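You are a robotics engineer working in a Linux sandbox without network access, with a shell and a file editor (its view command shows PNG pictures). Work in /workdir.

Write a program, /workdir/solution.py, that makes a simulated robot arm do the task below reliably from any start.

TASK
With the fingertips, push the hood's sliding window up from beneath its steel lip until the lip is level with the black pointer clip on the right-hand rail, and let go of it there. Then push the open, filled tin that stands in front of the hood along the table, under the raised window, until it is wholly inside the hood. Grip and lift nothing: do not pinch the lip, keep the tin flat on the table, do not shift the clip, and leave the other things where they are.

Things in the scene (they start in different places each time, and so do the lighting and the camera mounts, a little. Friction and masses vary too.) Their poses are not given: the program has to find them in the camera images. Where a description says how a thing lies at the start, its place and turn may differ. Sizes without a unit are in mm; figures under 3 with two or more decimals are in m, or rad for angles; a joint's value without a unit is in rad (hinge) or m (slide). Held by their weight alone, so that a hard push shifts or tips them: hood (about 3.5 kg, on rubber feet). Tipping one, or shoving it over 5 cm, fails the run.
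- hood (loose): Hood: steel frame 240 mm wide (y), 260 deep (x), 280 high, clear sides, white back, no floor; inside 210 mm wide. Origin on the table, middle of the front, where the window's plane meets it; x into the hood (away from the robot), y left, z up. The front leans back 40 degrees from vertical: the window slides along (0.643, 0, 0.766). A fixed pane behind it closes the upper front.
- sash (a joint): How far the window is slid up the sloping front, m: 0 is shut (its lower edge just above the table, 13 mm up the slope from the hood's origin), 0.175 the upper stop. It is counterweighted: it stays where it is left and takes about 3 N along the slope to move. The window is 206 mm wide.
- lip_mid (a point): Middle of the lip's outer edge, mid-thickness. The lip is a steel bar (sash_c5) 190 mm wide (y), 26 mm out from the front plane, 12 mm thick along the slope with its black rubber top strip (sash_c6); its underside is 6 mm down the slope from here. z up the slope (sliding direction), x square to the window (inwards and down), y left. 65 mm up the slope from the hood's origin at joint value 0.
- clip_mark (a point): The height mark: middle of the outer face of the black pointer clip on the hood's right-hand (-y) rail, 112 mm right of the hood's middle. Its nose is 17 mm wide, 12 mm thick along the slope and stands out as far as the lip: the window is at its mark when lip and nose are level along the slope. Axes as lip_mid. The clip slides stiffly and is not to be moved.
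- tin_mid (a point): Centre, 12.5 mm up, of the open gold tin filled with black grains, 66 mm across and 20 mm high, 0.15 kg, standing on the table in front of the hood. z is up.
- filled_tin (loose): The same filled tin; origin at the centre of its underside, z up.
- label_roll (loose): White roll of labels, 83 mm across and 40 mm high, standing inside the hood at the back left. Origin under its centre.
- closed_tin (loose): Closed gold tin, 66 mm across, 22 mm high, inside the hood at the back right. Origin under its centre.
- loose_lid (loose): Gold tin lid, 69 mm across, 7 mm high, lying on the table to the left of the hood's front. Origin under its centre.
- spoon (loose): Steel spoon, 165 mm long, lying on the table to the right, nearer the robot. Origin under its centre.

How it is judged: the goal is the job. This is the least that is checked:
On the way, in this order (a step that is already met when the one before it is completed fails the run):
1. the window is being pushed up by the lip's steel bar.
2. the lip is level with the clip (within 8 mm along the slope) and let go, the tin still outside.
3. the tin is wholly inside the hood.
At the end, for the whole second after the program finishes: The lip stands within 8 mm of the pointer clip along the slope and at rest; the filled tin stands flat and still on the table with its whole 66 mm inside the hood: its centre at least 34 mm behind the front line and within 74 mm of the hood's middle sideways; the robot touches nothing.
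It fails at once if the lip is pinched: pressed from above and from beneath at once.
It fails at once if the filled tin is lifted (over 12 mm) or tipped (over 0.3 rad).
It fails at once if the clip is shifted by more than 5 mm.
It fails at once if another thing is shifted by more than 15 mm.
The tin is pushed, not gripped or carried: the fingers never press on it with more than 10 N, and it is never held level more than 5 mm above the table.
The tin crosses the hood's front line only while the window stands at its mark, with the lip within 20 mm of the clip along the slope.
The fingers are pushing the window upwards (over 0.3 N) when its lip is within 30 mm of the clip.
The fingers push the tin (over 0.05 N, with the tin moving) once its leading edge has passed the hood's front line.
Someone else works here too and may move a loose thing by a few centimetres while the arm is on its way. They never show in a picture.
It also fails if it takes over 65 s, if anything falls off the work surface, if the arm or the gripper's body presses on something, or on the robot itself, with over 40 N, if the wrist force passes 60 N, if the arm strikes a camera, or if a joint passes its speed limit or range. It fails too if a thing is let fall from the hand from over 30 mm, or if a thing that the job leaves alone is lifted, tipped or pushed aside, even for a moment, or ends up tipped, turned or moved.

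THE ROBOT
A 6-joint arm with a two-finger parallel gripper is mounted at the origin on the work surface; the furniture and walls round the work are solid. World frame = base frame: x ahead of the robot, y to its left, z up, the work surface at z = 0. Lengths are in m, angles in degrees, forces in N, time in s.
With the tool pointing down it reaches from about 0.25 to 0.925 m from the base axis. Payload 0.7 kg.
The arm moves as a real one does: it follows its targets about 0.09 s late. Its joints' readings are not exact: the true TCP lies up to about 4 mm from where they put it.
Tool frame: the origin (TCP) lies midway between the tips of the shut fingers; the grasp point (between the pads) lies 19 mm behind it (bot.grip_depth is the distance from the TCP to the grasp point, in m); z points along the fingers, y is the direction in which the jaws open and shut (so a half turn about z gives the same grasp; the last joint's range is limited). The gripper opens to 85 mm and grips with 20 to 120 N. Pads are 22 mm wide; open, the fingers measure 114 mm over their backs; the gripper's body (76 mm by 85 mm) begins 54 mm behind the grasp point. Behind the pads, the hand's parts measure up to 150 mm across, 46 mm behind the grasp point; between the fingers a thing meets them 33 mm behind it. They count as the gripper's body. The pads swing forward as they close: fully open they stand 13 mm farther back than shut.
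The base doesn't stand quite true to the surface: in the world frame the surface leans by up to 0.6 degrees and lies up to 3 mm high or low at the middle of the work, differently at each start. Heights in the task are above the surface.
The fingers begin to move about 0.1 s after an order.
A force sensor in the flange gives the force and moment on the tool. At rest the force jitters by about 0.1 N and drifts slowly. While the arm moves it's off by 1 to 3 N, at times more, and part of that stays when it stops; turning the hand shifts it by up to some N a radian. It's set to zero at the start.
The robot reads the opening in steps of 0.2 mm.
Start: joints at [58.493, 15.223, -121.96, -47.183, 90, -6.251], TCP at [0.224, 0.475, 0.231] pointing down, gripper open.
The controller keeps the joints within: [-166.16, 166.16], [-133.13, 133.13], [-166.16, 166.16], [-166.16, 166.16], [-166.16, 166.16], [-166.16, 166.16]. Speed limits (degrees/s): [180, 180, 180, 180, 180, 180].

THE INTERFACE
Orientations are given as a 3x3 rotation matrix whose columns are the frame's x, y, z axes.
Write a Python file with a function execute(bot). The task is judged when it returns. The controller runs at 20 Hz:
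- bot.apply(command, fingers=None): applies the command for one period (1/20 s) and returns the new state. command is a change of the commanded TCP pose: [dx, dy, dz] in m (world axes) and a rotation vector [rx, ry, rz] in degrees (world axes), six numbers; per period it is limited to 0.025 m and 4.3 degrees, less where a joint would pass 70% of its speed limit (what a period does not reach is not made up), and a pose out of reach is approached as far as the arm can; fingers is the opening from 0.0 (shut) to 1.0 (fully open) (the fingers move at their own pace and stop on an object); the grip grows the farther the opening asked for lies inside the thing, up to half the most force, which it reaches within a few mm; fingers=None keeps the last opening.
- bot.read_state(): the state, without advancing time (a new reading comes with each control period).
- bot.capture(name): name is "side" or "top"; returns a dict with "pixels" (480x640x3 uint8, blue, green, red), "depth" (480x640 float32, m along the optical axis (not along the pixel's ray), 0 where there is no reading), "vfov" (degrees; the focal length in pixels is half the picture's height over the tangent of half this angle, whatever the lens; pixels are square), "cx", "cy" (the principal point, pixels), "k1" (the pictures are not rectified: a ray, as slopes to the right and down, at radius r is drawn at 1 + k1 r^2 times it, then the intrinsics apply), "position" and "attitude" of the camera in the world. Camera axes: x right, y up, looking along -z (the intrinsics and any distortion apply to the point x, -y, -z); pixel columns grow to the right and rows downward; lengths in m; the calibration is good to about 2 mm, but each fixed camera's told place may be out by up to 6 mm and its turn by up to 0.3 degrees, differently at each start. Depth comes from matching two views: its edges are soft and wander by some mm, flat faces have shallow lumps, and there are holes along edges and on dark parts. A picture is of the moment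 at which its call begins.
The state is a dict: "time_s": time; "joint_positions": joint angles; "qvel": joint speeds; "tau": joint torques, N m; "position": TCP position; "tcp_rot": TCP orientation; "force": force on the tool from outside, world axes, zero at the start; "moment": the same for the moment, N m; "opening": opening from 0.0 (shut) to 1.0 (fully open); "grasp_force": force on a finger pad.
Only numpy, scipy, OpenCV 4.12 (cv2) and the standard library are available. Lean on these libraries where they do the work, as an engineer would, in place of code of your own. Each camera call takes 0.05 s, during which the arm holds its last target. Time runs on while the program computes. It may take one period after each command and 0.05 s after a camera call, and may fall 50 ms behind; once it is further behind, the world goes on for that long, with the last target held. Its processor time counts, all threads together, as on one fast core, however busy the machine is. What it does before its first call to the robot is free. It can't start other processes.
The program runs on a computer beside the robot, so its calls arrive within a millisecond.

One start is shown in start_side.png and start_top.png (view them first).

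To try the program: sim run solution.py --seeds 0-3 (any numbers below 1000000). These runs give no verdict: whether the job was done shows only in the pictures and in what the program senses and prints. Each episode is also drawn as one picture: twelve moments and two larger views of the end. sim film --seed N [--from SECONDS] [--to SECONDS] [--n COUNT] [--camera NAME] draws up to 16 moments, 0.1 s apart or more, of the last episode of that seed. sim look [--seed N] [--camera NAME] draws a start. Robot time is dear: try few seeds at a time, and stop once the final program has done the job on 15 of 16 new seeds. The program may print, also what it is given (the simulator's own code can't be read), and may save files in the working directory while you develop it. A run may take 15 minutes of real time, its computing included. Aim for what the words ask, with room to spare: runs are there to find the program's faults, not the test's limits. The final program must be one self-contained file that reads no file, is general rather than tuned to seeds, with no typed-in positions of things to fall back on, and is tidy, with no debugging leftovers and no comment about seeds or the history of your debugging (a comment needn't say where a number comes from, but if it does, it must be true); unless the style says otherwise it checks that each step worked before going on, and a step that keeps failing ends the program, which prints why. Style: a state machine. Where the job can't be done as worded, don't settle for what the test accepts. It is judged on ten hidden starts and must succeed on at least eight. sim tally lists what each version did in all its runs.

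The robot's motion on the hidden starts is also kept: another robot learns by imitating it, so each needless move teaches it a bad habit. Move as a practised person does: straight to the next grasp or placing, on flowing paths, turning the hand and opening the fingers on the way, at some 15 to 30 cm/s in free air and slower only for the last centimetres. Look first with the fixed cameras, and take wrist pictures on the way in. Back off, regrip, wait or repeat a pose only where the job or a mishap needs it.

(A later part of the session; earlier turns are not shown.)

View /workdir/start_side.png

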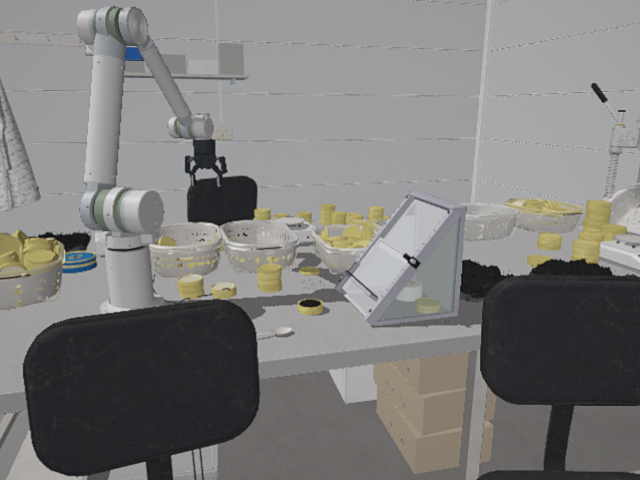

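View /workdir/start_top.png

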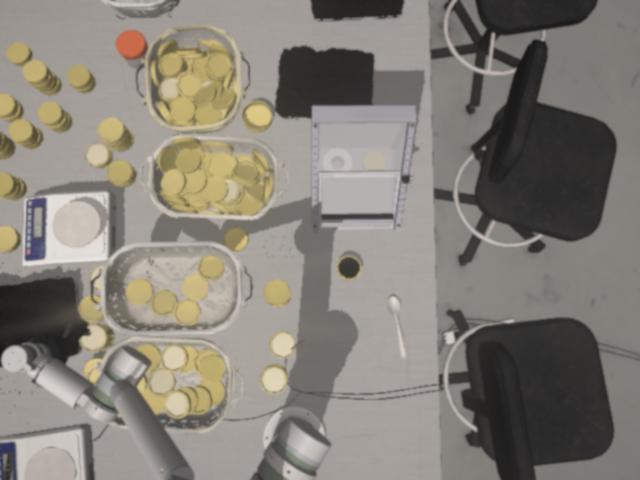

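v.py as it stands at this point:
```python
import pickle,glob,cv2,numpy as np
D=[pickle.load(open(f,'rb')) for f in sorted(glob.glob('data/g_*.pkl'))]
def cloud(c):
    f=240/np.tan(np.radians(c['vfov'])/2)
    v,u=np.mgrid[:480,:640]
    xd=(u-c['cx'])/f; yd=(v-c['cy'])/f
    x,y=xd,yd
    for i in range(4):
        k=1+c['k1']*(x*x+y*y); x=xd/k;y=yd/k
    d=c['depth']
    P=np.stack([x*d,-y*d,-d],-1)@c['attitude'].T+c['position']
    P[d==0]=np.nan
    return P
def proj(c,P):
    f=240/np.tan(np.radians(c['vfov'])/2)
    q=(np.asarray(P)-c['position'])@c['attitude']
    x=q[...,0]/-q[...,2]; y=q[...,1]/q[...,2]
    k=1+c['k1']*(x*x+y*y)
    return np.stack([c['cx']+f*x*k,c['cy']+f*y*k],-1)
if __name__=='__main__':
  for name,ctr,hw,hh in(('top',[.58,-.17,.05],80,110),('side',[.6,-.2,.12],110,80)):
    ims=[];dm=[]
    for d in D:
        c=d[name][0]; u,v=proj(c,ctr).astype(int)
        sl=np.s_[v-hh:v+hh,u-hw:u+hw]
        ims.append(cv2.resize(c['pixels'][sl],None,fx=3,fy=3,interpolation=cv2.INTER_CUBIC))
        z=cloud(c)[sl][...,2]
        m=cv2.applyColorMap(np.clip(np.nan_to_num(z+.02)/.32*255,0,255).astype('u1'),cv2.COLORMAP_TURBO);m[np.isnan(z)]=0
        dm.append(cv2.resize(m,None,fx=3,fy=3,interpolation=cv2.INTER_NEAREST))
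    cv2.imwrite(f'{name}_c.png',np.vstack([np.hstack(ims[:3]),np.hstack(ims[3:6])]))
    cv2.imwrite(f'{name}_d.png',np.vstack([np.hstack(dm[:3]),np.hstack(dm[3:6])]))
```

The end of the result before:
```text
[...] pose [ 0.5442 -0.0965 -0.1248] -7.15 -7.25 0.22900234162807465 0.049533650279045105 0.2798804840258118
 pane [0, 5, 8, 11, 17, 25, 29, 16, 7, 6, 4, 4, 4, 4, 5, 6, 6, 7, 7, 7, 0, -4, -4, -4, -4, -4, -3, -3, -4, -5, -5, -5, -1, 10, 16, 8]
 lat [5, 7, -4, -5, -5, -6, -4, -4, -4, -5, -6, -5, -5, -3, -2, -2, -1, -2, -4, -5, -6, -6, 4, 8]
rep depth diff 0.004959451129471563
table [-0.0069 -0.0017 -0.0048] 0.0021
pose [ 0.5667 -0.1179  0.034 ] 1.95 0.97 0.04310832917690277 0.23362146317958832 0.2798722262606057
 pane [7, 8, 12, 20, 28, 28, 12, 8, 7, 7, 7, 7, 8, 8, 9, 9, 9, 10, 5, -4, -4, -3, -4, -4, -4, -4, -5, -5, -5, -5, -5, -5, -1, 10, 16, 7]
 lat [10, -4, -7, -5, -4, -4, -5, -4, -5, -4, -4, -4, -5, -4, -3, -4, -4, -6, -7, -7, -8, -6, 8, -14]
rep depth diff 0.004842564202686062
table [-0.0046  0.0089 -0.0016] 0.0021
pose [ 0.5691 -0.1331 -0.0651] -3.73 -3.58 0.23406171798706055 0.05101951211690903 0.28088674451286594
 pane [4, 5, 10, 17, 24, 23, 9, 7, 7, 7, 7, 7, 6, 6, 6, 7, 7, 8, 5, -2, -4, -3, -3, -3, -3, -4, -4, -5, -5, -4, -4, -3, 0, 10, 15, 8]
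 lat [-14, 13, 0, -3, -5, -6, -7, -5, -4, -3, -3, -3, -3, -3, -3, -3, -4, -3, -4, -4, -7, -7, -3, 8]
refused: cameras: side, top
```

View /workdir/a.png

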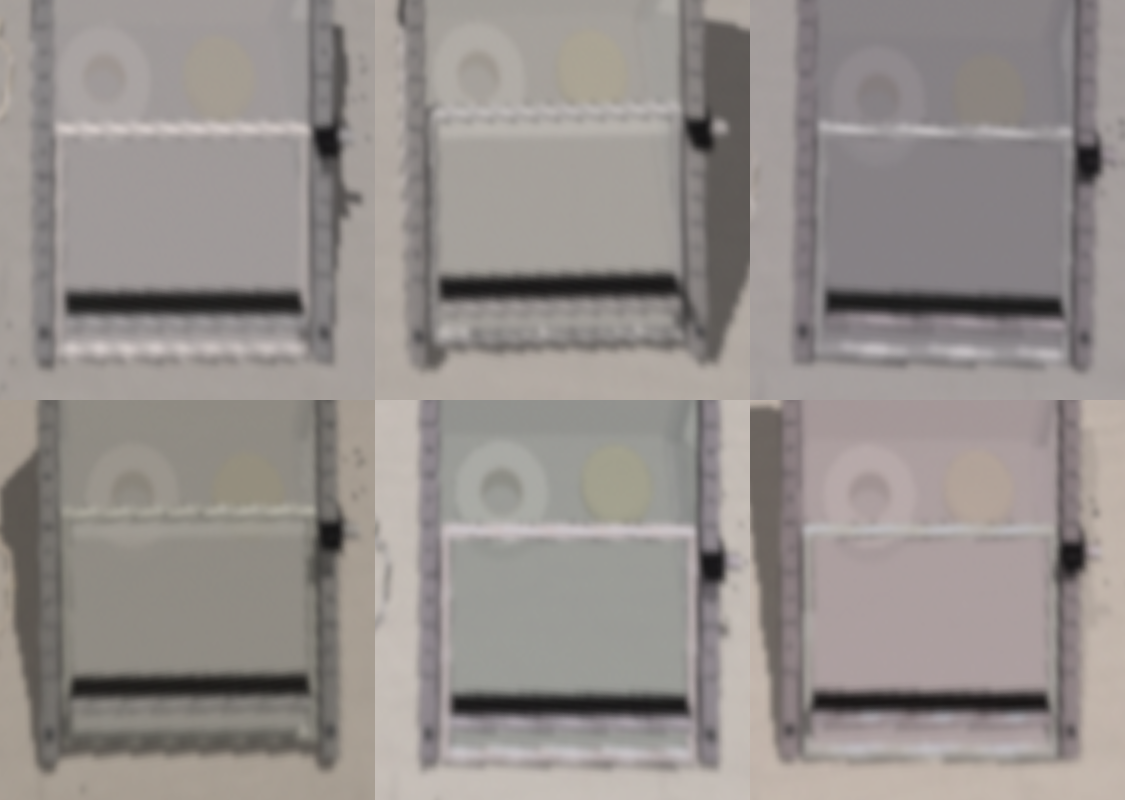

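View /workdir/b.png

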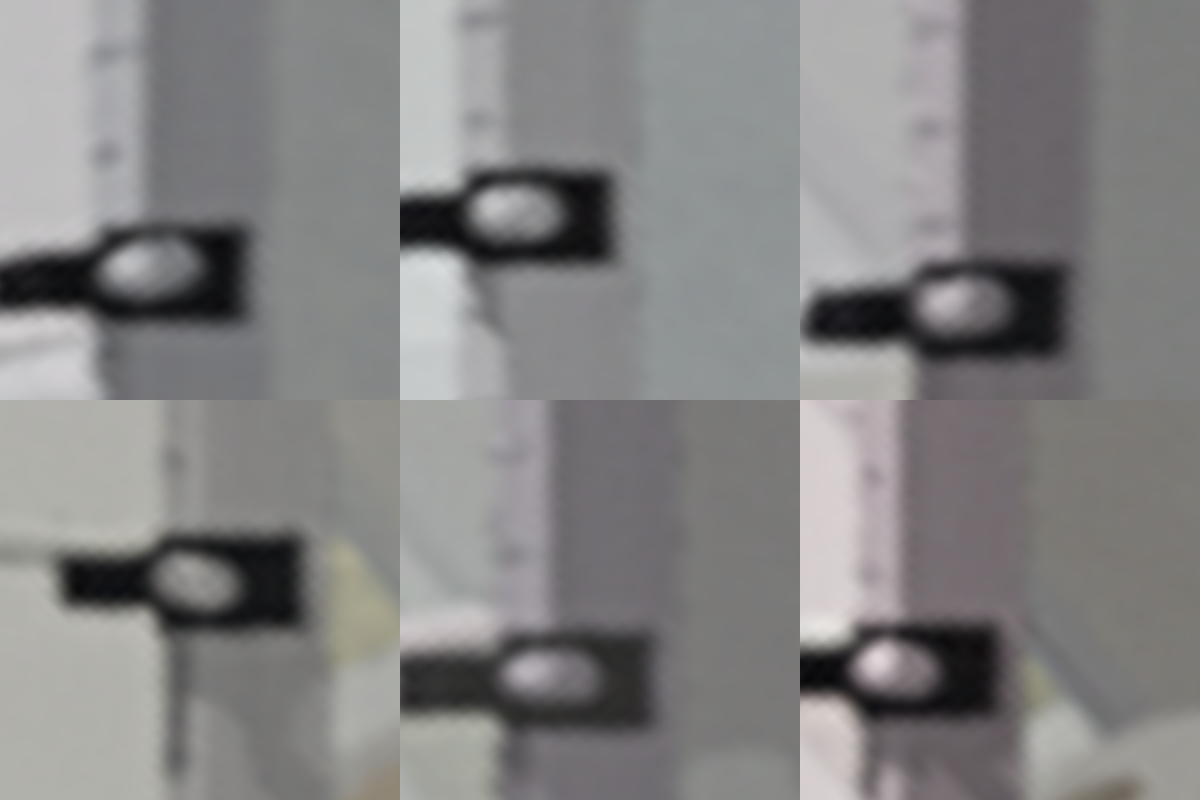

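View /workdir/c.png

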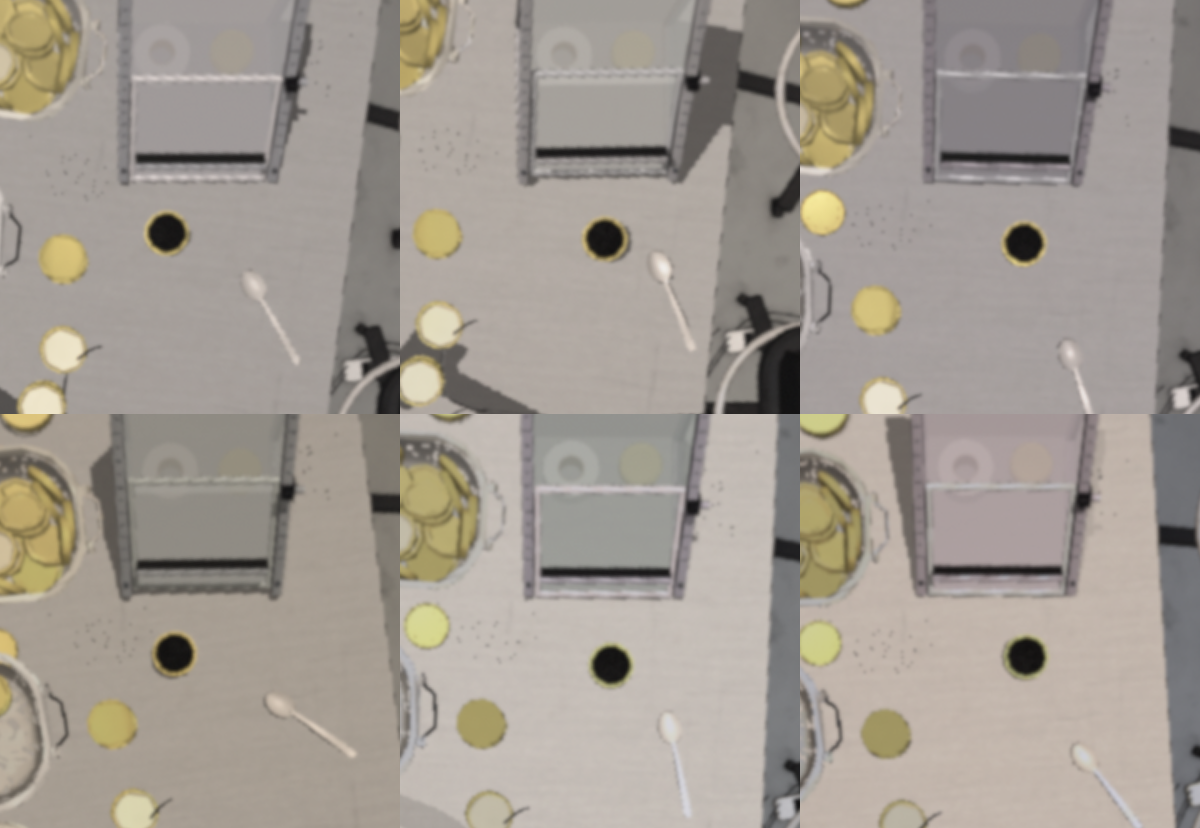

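```bash
cd /workdir; cat > probe.py <<'E'
import pickle,time,cv2
import numpy as np
from scipy.spatial.transform import Rotation as Rot
def execute(bot):
    s=bot.read_state(); d={'log':[],'shots':[]}
    def shot():
        d['shots'].append((bot.read_state(),bot.capture('top'),bot.capture('side')))
    shot()
    st={'p':s['position'].copy(),'R':Rot.from_matrix(s['tcp_rot'])}
    def go(p,tilt,T,f):
        a=np.radians(tilt);R=Rot.from_matrix(np.array([[np.cos(a),0,np.sin(a)],[0,-1,0],[np.sin(a),0,-np.cos(a)]]).T)
        n=int(T*20);dp=np.array(p)-st['p'];dr=(R*st['R'].inv()).as_rotvec(degrees=True)
        u=np.linspace(0,1,n+1);u=u*u*(3-2*u)
        for k in np.diff(u):d['log'].append(bot.apply(np.r_[dp*k,dr*k],f))
        st['p']=np.array(p,float);st['R']=R
        for k in range(8):d['log'].append(bot.apply(np.zeros(6),f))
        x=d['log'][-1];print(x['position'].round(4),x['joint_positions'].round(1),x['force'].round(2),x['opening']);shot()
    go([.42,-.13,.16],50,3.5,.42)
    go([.44,-.13,.075],50,1,.42)
    go([.42,-.13,.075],15,1.2,.42)
    go([.32,-.13,.05],15,1.2,.42)
    go([.44,-.13,.075],50,1.2,0)
    pickle.dump(d,open('data/p_%d.pkl'%time.time_ns(),'wb'))
E
sim run probe.py --seeds 0; ls pics
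cat > v3.py <<'E'
from v import *
d=pickle.load(open(sorted(glob.glob('data/p_*'))[-1],'rb'))
rows=[]
for j in (1,2):
    r=[]
    for sh in d['shots'][2:]:
        c=sh[j];uv=proj(c,sh[0]['position']);u,v=uv.astype(int)
        im=cv2.resize(c['pixels'][v-45:v+45,u-40:u+40],None,fx=6,fy=6,interpolation=cv2.INTER_CUBIC)
        cv2.circle(im,tuple(((uv-[u-40,v-45]+.5)*6).astype(int)),3,(0,0,255),-1);r.append(im)
    rows.append(np.hstack(r))
cv2.imwrite('a.png',np.vstack(rows))
cv2.imwrite('b.png',np.vstack([np.hstack([d['shots'][i][j]['pixels'] for j in(1,2)]) for i in(2,4)]))
for x in d['log'][::3]:print(round(x['time_s'],2),x['force'].round(1),x['position'].round(4))
E
python v3.py
```

View /workdir/a.png

View /workdir/b.png

```text
seed 0: ran (12.0 s)
  peaks (forces smoothed over 0.04 s; joint_speed as a share of its limit): {'wrist_N': 1.22, 'joint_speed': 0.65}
  printed:
    [ 0.4717 -0.1083  0.1875] [ -29.3   56.7 -155.  -165.8  111.6  -20.6] [ 2.92 -4.56  4.99] 0.4200468384074941
    [ 0.5055 -0.1149  0.11  ] [ -27.6   67.5 -145.  -166.1  110.4  -19.6] [ 2.89 -5.55  5.66] 0.4200468384074941
    [ 0.4853 -0.1148  0.1096] [ -22.1   35.2 -141.2  -97.5   95.1  -21.7] [ 5.56 -4.42  0.92] 0.4200468384074941
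    [ 0.386  -0.1149  0.0857] [ -28.1   44.7 -158.2 -123.5   96.2  -27.6] [ 5.57 -5.09  1.17] 0.4200468384074941
    [ 0.5052 -0.115   0.11  ] [ -27.6   67.5 -145.1 -166.1  110.4  -19.6] [ 3.74 -5.05  5.59] 0.0
seed 0 drawn, picture: /workdir/pics/film_7_0.png
1 run
film_7_0.png
look_2.png
0.15 [-0.   0.1 -0.1] [0.2238 0.4745 0.2308]
0.3 [-0.8  0.   0.5] [0.2239 0.4741 0.2305]
0.45 [-0.1  0.7  0.5] [0.2262 0.4656 0.229 ]
0.6 [-0.8  0.2  0.1] [0.2311 0.4515 0.228 ]
0.75 [-1.7 -0.2  1.2] [0.2374 0.4328 0.226 ]
0.9 [-0.1 -0.  -0. ] [0.245  0.4097 0.2234]
1.05 [0.9 0.6 0.7] [0.2538 0.3826 0.2204]
1.2 [2.7 1.6 0.1] [0.2638 0.3522 0.217 ]
1.35 [ 0.7  1.1 -0.7] [0.2749 0.3192 0.2157]
1.5 [2.2 1.8 1.6] [0.2866 0.2838 0.2127]
1.65 [2.9 1.1 2.9] [0.2992 0.2464 0.2088]
1.8 [ 0.5 -1.2  1.8] [0.3123 0.2086 0.2044]
1.95 [ 5.1 -0.9  1.6] [0.3373 0.1779 0.2059]
2.1 [ 2.5 -1.6  4.3] [0.3642 0.1465 0.2109]
2.25 [ 3.9 -2.2  4.9] [0.3876 0.1124 0.2112]
2.4 [ 3.8 -2.5  2.4] [0.4061 0.0771 0.2087]
2.55 [ 3.9 -3.1  4. ] [0.4186 0.0421 0.2043]
2.7 [ 3.3 -2.1  2.3] [0.4275 0.0095 0.1989]
2.85 [ 4.2 -5.3  5.4] [ 0.4398 -0.0207  0.198 ]
3.0 [ 3.  -6.4  5.2] [ 0.4499 -0.0474  0.1965]
3.15 [ 4.1 -4.1  4.2] [ 0.4577 -0.0698  0.1943]
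3.3 [ 3.6 -5.1  4.2] [ 0.464  -0.0876  0.1919]
3.45 [ 3.  -4.7  6.4] [ 0.4688 -0.1005  0.19  ]
3.6 [ 3.  -5.1  4.2] [ 0.4712 -0.1072  0.1883]
3.75 [ 3.5 -4.7  4.5] [ 0.4717 -0.1083  0.1877]
3.9 [ 3.5 -5.3  4.8] [ 0.4717 -0.1083  0.1875]
4.15 [ 3.  -4.3  5.4] [ 0.4718 -0.1083  0.1874]
4.3 [ 3.8 -5.1  5.4] [ 0.4727 -0.1089  0.1834]
4.45 [ 4.  -4.9  5. ] [ 0.4775 -0.1118  0.1736]
4.6 [ 4.  -4.6  5.8] [ 0.4849 -0.113   0.1586]
4.75 [ 3.2 -6.6  6.1] [ 0.4928 -0.1135  0.1414]
4.9 [ 4.1 -5.7  5.6] [ 0.4996 -0.1141  0.1254]
5.05 [ 3.8 -5.5  5.2] [ 0.5041 -0.1147  0.1138]
5.2 [ 2.8 -5.7  5.4] [ 0.5055 -0.1148  0.1099]
5.35 [ 3.3 -5.2  6.4] [ 0.5055 -0.1149  0.11  ]
5.5 [ 2.9 -5.6  5.7] [ 0.5055 -0.1149  0.11  ]
5.75 [ 3.5 -5.3  5.9] [ 0.5055 -0.1153  0.109 ]
5.9 [ 3.5 -6.5  5.8] [ 0.5048 -0.1159  0.1075]
6.05 [ 4.1 -5.   4.6] [ 0.5023 -0.116   0.1075]
6.2 [ 5.3 -5.5  4.1] [ 0.4991 -0.1159  0.1078]
6.35 [ 5.  -5.4  3.8] [ 0.493  -0.1147  0.1076]
6.5 [ 4.3 -5.6  1.8] [ 0.4897 -0.1147  0.1084]
6.65 [ 6.5 -5.3  1.2] [ 0.4872 -0.1147  0.1091]
6.8 [ 5.  -5.1  0.9] [ 0.4857 -0.1146  0.1096]
6.95 [ 5.2 -4.9  1.6] [ 0.4852 -0.1147  0.1094]
7.1 [ 5.2 -4.7  1. ] [ 0.4851 -0.1147  0.1091]
7.35 [ 6.  -4.9  1. ] [ 0.4855 -0.1148  0.1101]
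7.5 [ 6.6 -5.1  1.6] [ 0.4853 -0.1148  0.1109]
7.65 [ 5.5 -5.6  1.6] [ 0.4755 -0.1136  0.1105]
7.8 [ 6.3 -4.5  1.7] [ 0.4599 -0.1139  0.1063]
7.95 [ 5.  -4.6  2.3] [ 0.442  -0.1141  0.1017]
8.1 [ 6.2 -4.7  2. ] [ 0.4234 -0.1143  0.0969]
8.25 [ 5.8 -6.1  1.6] [ 0.4066 -0.1144  0.0924]
8.4 [ 5.2 -5.1  2.1] [ 0.3939 -0.1144  0.0889]
8.55 [ 5.5 -4.8  1.1] [ 0.3874 -0.1144  0.0867]
8.7 [ 5.7 -5.3  1.4] [ 0.3864 -0.1147  0.0861]
8.85 [ 5.7 -4.8  1.2] [ 0.3861 -0.1149  0.0859]
9.1 [ 5.  -5.3  1.1] [ 0.3861 -0.115   0.0857]
9.25 [ 5.2 -5.3  1.9] [ 0.3924 -0.1149  0.0877]
9.4 [ 3.1 -5.7  3.1] [ 0.4044 -0.1137  0.0904]
9.55 [ 4.8 -4.9  2. ] [ 0.4237 -0.1137  0.0942]
9.7 [ 4.9 -4.7  3. ] [ 0.4457 -0.1141  0.0983]
9.85 [ 4.  -5.1  5.1] [ 0.4672 -0.1153  0.1024]
10.0 [ 3.5 -4.   3.6] [ 0.4854 -0.1172  0.1059]
10.15 [ 3.9 -4.1  4.4] [ 0.4981 -0.1178  0.1083]
10.3 [ 3.8 -5.7  5.5] [ 0.5038 -0.1168  0.1095]
10.45 [ 3.3 -4.6  4.8] [ 0.5047 -0.1156  0.11  ]
10.6 [ 3.7 -5.   5.6] [ 0.5052 -0.115   0.11  ]
```

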